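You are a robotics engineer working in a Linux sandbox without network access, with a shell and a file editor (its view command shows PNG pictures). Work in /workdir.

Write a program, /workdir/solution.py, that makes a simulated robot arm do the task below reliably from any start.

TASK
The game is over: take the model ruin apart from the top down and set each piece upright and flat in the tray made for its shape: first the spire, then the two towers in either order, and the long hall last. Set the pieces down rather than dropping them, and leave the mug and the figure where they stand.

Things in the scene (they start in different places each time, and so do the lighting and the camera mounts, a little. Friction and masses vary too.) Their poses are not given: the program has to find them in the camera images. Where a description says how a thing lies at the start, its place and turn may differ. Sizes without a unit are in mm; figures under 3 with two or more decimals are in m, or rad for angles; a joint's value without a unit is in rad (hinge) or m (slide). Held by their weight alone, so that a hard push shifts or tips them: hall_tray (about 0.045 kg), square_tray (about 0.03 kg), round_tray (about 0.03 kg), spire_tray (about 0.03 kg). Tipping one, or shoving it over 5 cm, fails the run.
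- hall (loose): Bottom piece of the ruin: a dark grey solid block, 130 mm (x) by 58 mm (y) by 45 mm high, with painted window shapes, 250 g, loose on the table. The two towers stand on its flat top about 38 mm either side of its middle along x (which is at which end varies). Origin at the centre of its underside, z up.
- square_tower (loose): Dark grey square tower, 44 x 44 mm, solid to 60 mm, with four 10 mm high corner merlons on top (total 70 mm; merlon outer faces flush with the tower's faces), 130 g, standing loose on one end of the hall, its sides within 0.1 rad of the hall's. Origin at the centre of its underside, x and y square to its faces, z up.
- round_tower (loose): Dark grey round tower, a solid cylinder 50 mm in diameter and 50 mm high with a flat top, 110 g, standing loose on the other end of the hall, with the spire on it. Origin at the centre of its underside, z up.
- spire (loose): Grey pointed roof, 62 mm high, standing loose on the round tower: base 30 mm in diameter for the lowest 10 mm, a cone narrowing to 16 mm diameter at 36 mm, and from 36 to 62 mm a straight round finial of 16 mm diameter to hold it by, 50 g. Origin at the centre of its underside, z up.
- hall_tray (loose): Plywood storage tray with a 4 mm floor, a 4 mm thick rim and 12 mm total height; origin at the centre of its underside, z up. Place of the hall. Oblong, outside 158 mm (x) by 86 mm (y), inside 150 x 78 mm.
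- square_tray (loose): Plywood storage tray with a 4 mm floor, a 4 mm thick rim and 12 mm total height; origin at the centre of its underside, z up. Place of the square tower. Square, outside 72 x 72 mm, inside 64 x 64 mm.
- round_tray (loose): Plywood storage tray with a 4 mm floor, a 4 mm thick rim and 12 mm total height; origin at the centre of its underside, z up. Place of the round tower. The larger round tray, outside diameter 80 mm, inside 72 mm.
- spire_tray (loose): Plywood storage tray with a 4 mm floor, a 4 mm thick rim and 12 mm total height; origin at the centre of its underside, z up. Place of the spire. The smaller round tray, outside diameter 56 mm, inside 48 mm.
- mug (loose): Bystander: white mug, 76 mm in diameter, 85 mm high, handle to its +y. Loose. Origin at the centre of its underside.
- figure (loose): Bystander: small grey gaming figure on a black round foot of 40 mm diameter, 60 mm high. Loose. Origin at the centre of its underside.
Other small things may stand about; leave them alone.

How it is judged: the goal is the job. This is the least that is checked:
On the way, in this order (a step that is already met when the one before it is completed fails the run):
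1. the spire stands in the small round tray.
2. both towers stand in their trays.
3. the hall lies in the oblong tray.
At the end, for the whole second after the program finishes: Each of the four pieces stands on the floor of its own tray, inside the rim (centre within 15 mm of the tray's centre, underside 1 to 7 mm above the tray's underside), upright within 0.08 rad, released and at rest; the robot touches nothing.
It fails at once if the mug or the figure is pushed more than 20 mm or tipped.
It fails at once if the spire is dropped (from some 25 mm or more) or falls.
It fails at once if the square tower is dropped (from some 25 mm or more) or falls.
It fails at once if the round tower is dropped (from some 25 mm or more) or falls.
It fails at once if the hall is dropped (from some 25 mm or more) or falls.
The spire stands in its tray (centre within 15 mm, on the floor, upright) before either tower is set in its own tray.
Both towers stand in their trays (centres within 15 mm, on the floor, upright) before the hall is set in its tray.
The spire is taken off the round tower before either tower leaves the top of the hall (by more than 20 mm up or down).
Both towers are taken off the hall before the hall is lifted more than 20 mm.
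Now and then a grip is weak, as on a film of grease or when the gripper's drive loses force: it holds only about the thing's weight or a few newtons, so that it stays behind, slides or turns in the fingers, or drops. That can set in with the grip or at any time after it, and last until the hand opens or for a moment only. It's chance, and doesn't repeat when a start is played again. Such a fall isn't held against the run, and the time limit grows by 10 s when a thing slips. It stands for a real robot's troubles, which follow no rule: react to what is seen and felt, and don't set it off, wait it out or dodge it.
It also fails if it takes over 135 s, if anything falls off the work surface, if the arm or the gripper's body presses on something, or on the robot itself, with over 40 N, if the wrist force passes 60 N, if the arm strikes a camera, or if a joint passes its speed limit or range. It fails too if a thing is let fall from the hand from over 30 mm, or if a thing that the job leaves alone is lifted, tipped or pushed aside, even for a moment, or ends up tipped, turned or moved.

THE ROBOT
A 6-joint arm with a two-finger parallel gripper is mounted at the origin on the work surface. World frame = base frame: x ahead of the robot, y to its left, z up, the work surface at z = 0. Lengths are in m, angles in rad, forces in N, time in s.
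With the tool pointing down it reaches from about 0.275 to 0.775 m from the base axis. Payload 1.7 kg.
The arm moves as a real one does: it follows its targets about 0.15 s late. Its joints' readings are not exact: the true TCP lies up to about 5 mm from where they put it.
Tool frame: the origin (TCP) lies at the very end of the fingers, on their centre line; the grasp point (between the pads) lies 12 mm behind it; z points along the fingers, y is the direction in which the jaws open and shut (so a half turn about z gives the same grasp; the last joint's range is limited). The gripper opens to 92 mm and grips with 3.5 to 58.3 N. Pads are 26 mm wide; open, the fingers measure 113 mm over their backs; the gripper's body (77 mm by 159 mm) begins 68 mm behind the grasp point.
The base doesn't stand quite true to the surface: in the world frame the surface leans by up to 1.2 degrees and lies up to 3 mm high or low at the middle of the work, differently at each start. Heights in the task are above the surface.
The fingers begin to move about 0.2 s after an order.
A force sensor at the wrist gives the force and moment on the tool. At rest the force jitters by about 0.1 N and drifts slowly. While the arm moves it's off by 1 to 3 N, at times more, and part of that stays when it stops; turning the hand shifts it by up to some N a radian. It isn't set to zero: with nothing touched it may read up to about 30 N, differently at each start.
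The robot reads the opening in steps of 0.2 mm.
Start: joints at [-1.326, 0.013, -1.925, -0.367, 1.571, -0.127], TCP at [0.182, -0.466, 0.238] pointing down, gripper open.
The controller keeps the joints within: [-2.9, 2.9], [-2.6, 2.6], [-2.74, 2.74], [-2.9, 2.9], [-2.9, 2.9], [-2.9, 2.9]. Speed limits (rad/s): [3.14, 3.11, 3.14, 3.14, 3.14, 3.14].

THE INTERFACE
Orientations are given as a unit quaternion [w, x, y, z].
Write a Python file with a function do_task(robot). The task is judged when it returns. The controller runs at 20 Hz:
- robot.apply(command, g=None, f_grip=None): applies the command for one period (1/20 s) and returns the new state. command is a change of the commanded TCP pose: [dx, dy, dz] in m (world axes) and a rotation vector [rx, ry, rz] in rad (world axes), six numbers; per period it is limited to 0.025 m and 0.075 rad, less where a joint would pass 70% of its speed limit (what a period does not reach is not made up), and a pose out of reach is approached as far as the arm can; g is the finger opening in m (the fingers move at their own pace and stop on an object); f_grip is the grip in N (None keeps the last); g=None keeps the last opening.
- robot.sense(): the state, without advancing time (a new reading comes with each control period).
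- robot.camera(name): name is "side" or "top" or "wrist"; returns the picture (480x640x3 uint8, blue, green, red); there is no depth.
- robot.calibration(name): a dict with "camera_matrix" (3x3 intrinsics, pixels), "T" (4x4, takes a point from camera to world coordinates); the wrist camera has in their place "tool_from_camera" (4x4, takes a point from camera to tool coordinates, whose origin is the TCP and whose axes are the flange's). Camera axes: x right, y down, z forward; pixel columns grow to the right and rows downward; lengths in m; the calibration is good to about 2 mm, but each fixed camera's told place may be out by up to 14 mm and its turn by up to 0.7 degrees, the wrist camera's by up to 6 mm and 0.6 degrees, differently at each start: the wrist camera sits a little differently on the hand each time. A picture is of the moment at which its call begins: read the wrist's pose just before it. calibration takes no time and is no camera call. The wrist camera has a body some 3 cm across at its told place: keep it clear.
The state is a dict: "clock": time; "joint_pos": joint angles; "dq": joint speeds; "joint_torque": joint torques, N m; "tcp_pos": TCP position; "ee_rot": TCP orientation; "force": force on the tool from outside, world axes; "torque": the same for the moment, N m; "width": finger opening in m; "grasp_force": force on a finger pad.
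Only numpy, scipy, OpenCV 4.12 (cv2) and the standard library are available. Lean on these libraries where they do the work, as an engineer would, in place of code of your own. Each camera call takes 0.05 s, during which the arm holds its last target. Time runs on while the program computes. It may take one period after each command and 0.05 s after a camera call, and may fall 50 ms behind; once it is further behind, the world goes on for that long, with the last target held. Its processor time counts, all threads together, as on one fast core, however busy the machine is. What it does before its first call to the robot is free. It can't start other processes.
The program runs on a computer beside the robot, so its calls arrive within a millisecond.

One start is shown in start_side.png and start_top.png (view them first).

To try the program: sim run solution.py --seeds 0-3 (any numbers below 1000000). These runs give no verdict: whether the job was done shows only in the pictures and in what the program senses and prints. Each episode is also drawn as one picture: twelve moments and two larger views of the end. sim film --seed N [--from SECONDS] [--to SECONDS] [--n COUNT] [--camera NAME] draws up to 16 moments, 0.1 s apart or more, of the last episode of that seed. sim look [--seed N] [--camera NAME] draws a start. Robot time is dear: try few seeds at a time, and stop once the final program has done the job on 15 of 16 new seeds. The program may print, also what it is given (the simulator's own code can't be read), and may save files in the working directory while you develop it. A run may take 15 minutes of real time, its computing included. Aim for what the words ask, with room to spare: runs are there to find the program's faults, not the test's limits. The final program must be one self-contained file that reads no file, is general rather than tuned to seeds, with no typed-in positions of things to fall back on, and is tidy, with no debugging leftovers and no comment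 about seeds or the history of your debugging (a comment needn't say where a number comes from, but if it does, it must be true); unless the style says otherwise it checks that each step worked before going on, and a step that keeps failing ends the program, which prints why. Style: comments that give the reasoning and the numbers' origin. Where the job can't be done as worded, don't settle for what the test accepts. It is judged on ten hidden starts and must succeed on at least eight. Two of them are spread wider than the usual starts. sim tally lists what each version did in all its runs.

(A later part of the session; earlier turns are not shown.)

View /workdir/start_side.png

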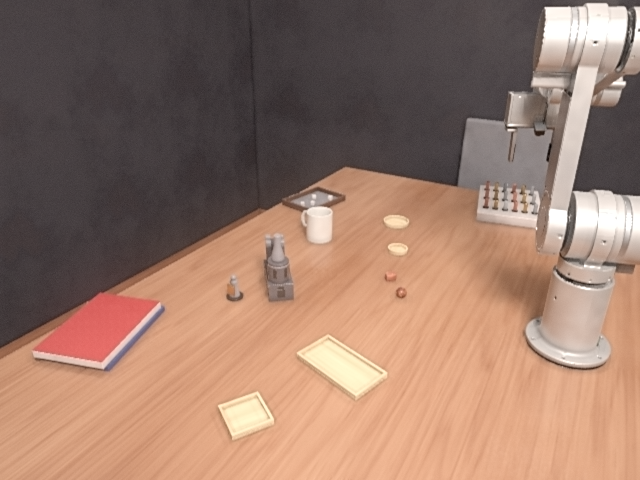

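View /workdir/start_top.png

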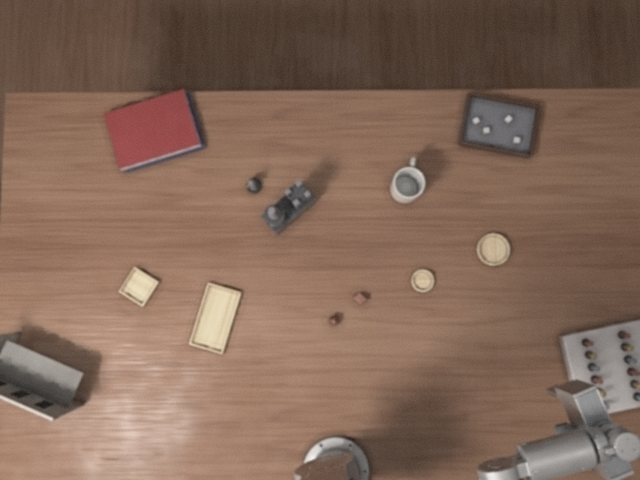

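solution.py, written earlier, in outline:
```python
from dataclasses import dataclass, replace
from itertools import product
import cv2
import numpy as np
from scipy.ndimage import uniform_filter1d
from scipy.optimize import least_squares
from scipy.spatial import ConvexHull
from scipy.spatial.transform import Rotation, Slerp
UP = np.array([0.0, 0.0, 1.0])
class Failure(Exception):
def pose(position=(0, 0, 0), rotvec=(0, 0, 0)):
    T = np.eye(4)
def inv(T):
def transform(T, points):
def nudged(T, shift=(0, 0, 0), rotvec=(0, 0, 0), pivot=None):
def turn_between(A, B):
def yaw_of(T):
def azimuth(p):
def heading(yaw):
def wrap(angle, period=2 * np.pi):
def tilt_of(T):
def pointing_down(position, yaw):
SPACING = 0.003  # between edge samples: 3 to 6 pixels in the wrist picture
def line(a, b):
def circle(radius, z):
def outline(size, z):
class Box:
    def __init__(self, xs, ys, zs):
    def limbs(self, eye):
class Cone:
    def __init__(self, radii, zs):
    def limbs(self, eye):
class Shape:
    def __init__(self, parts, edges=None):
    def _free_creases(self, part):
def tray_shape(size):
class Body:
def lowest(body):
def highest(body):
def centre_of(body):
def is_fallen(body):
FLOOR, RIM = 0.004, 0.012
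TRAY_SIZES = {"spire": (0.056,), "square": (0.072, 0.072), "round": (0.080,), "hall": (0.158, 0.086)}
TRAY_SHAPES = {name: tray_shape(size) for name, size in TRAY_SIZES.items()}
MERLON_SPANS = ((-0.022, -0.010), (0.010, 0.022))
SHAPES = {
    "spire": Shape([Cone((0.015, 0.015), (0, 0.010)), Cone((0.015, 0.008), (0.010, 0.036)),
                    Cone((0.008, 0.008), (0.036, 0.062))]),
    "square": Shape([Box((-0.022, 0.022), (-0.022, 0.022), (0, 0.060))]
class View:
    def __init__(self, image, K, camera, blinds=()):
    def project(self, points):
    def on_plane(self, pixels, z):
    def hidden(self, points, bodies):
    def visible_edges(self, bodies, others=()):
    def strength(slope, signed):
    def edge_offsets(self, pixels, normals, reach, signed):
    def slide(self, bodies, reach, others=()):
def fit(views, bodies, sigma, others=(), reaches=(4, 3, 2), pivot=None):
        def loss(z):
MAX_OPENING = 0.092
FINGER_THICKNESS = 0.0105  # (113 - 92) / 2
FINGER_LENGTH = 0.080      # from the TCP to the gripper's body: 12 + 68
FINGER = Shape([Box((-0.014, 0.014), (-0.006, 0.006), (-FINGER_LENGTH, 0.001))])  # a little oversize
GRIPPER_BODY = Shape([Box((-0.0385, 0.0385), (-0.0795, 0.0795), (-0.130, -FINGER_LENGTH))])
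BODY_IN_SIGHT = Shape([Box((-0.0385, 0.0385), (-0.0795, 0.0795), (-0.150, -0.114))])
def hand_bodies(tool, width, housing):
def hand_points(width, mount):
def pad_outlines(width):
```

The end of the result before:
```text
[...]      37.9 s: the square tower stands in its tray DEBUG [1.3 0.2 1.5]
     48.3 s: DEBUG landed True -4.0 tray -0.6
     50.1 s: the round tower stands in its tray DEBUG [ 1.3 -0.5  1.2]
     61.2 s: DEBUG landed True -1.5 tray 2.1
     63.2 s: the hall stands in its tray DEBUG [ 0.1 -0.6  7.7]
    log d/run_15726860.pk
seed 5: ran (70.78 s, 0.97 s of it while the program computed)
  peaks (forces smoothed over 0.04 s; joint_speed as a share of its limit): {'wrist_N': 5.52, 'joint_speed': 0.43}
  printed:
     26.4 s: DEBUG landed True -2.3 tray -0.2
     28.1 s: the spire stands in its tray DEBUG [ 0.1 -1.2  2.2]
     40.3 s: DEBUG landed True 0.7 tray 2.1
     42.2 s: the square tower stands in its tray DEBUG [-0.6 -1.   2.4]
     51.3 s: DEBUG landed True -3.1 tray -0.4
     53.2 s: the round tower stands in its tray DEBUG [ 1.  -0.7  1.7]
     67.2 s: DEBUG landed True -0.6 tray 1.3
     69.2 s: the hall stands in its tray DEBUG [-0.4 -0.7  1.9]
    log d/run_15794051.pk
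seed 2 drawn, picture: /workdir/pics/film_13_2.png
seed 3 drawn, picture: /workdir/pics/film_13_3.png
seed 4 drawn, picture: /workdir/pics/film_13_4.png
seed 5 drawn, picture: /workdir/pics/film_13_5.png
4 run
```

```bash
cd /workdir; cat > stats.py <<'E'
from solution import *
import pickle,sys
np.set_printoptions(precision=1,suppress=True,linewidth=200)
tiles=[]
for f in sys.argv[1:]:
    L=pickle.load(open(f,'rb'));out=[]
    for n in SHAPES:
        H=[(r,B[0][1]) for t,r,B,i,cam,bl in L['fits'] if B[0][0]==n and cam[2,3]<0]
        W=[r for t,r,B,i,cam,bl in L['fits'] if B[0][0]==n and cam[2,3]>0]
        if H: out.append('%s sup %.2f slid %.1f turn %.3f W %.2f'%(n[:2],min(r for r,_ in H),1e3*max(np.linalg.norm(T[:3,3]-H[0][1][:3,3]) for _,T in H),max(np.linalg.norm(turn_between(H[0][1],T)) for _,T in H),min(W)))
    print(f[6:],' | '.join(out),'T %.2f'%min(r for t,r,B,*_ in L['fits'] if B[0][0][0]=='T'),'pad %.2f'%L['fits'][0][1])
    for (P,bare),h in L['plans'][:4]:
        im=cv2.applyColorMap(h*2,cv2.COLORMAP_BONE)
        for T,b in zip(P,bare): cv2.circle(im,[int(c) for c in cells(T[:3,3])[::-1]],1,(0,255,0) if b else (0,0,255),-1)
        cv2.putText(im,' '.join('%d'%(z*1e3) for z in P[::30,2,3]),(5,20),0,.6,(0,255,255),1)
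        tiles.append(cv2.resize(im,None,fx=.75,fy=.75))
while len(tiles)%4: tiles.append(tiles[0]*0)
cv2.imwrite('p.png',np.vstack([np.hstack(tiles[k:k+4]) for k in range(0,len(tiles),4)]))
E
python3 stats.py d/run*; python3 show.py d/run_16194349.pk 56.5 62 9 f s | head -60
```

View /workdir/p.png

```text
15726860.pk sp sup 0.65 slid 1.5 turn 0.019 W 0.64 | sq sup 0.68 slid 1.4 turn 0.011 W 0.79 | ro sup 0.73 slid 3.0 turn 0.027 W 0.59 | ha sup 0.65 slid 6.0 turn 0.100 W 0.66 T 0.91 pad 0.86
15736205.pk sp sup 0.69 slid 2.5 turn 0.015 W 0.60 | sq sup 0.64 slid 0.6 turn 0.003 W 0.85 | ro sup 0.72 slid 0.7 turn 0.005 W 0.78 | ha sup 0.81 slid 1.4 turn 0.019 W 0.67 T 0.81 pad 0.99
15794051.pk sp sup 0.69 slid 3.0 turn 0.022 W 0.59 | sq sup 0.68 slid 1.1 turn 0.009 W 0.87 | ro sup 0.68 slid 1.2 turn 0.021 W 0.51 | ha sup 0.76 slid 1.0 turn 0.022 W 0.62 T 0.78 pad 0.99
16194349.pk sp sup 0.74 slid 5.0 turn 0.037 W 0.80 | sq sup 0.81 slid 1.3 turn 0.006 W 0.83 | ro sup 0.74 slid 0.8 turn 0.021 W 0.70 | ha sup 0.46 slid 19.3 turn 0.092 W 0.56 T 0.75 pad 0.99
57.23 0.94 [('hall', array([ 0.3, -0.1, 18.9]))] [-180.     0.2    0. ]
57.33 0.83 [('hall', array([ 0.1, -0.2, 18.8]))] [-180.     0.3    0. ]
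57.33 0.83 [('hall', array([ 0.1, -0.2, 19. ]))] [-180.     0.3    0. ]
57.33 0.46 [('hall', array([-0.6,  0.4, 26.4]))] [-180.     0.6    0. ]
57.33 0.55 [('hall', array([-1.6,  1.3, 33. ]))] [-180.    -4.9    0. ]
57.33 0.47 [('hall', array([-2.1,  1.8, 37.9]))] [-180.    -5.1    0. ]
59.33 0.91 [('hall', array([436.2, 311.5,   3.2]))] [  0.    0.  108.7]
61.52 0.93 [('hall', array([435.6, 311.8,   3.2]))] [  0.    0.  108.7]
56.52 [ 0.   0.  -1.6] [435.4 311.8  29.6] [ -0.4  -5.6 -22.4] 73.9 0.0
56.58 [ 0.   0.  -0.8] [435.3 311.7  26.4] [ -1.3  -5.3 -22.2] 73.9 0.0
56.62 [ 0.  0. -0.] [435.1 311.6  24.1] [ -1.2  -5.3 -22.7] 73.9 0.0
56.67 [0. 0. 0.] [435.  311.6  22.6] [ -1.   -5.6 -22.8] 73.9 0.0
56.73 [0. 0. 0.] [435.1 311.6  22. ] [ -1.   -5.7 -22.4] 73.9 0.0
56.77 [0. 0. 0.] [435.2 311.7  21.9] [ -0.8  -6.  -22.3] 73.9 0.0
56.83 [0. 0. 0.] [435.4 311.8  22.1] [ -0.6  -5.6 -22.3] 73.9 0.0
56.88 [0. 0. 0.] [435.4 311.8  22.2] [ -0.7  -5.7 -22.5] 73.9 0.0
56.92 [0. 0. 0.] [435.5 311.9  22.2] [ -0.7  -5.8 -22.3] 73.9 0.0
56.98 [0. 0. 0.] [435.5 311.9  22.2] [ -0.7  -5.7 -22.3] 73.9 0.0
57.02 [0. 0. 0.] [435.5 311.9  22.2] [ -0.8  -5.8 -22.4] 73.9 0.0
57.08 [0. 0. 0.] [435.5 311.9  22.2] [ -0.7  -5.8 -22.3] 68.3 0.0
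57.12 [0. 0. 0.] [435.5 311.9  22.2] [ -2.   -6.5 -20.2] 58.1 29.7
57.17 [0. 0. 0.] [435.5 311.9  22.3] [ -1.   -5.8 -22.5] 57.8 34.9
57.23 [0. 0. 0.] [435.5 311.9  22.3] [ -1.1  -5.8 -22.5] 57.8 34.9
57.33 [0. 0. 1.] [435.6 311.9  22.2] [ -1.4  -5.7 -21.1] 57.8 13.9
57.42 [0. 0. 0.] [435.6 311.9  22.2] [ -1.5  -5.5 -21.6] 58.1 11.4
57.48 [0. 0. 0.] [435.6 311.9  22.2] [ -1.3  -5.6 -21.6] 58.1 11.3
57.52 [0. 0. 0.] [435.6 311.9  22.2] [ -1.3  -5.6 -21.7] 58.1 11.3
57.58 [0. 0. 0.] [435.6 311.9  22.2] [ -0.7  -5.2 -21.4] 58.1 11.3
57.62 [0. 0. 0.] [435.4 311.8  22. ] [ -0.8  -5.9 -21.9] 63.8 0.0
57.67 [0. 0. 0.] [435.2 311.7  21.8] [ -0.9  -5.9 -22.2] 70.4 0.0
57.73 [0. 0. 0.] [435.1 311.7  21.8] [ -0.9  -5.6 -22.2] 72.8 0.0
57.77 [0. 0. 0.] [435.1 311.6  21.7] [ -0.9  -5.7 -22.3] 73.5 0.0
57.83 [0. 0. 0.] [435.1 311.6  21.7] [ -0.8  -5.5 -22.3] 73.9 0.0
57.88 [0. 0. 0.] [435.  311.6  21.6] [ -0.9  -5.7 -22.2] 73.9 0.0
57.92 [0. 0. 0.] [435.  311.6  21.7] [ -0.9  -5.8 -22.2] 73.9 0.0
57.98 [0.  0.  1.1] [435.1 311.6  21.9] [ -1.2  -5.7 -22.3] 73.9 0.0
58.02 [0.  0.  2.1] [435.1 311.7  22.3] [ -1.   -5.7 -22.4] 73.9 0.0
58.08 [0.  0.  3.2] [435.1 311.6  22.9] [ -0.7  -5.7 -22.7] 73.9 0.0
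58.12 [0.  0.  4.3] [435.1 311.6  24.3] [ -0.9  -5.4 -22.9] 73.9 0.0
58.17 [0.  0.  5.4] [435.1 311.6  26.8] [ -0.9  -5.9 -23.5] 73.9 0.0
58.23 [0.  0.  6.4] [435.2 311.7  30.3] [ -0.9  -6.2 -23.1] 73.9 0.0
58.27 [0.  0.  7.5] [435.3 311.7  34.9] [ -1.3  -6.4 -22.6] 73.9 0.0
58.33 [0.  0.  7.5] [435.2 311.7  40.6] [ -0.8  -5.5 -22.3] 73.9 0.0
58.38 [0.  0.  7.5] [435.2 311.7  47.1] [ -1.   -5.8 -22.7] 73.9 0.0
58.42 [0.  0.  7.5] [435.4 311.8  54.2] [ -0.5  -6.1 -21.3] 73.9 0.0
58.48 [0.  0.  7.5] [435.5 311.9  61.7] [ -0.6  -6.3 -22.4] 73.9 0.0
58.52 [0.  0.  7.5] [435.7 312.   69.4] [ -0.9  -5.5 -21.7] 73.9 0.0
58.58 [0.  0.  7.5] [435.8 312.   77. ] [ -0.   -5.5 -22.7] 73.9 0.0
58.62 [0.  0.  7.5] [435.8 312.   84.5] [ -0.7  -5.6 -22.1] 73.9 0.0
58.67 [0.  0.  7.5] [435.8 312.   92. ] [ -0.3  -4.9 -21.9] 73.9 0.0
58.73 [0.  0.  7.5] [435.8 312.   99.5] [ -1.4  -5.7 -22. ] 73.9 0.0
58.77 [0.  0.  6.8] [435.8 312.  107. ] [ -2.1  -5.  -22.2] 73.9 0.0
58.83 [0.  0.  5.7] [435.8 312.  114.5] [ -1.   -5.  -22.5] 73.9 0.0
58.88 [0.  0.  4.6] [436.  312.1 121.7] [ -0.9  -4.9 -22.1] 73.9 0.0
58.92 [0.  0.  3.6] [436.1 312.2 128.3] [ -1.5  -5.3 -22.7] 73.9 0.0
58.98 [0.  0.  2.5] [436.2 312.3 134.1] [ -0.9  -5.  -22.7] 73.9 0.0
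59.02 [0.  0.  1.4] [436.3 312.3 138.8] [ -0.8  -5.9 -22.2] 73.9 0.0
59.08 [0.  0.  0.3] [436.3 312.3 142.2] [ -1.1  -5.5 -22.1] 73.9 0.0
59.12 [0. 0. 0.] [436.3 312.3 144.2] [ -0.7  -5.5 -22.1] 73.9 0.0
59.17 [0. 0. 0.] [436.1 312.2 145.2] [ -1.1  -5.5 -22.2] 73.9 0.0
```

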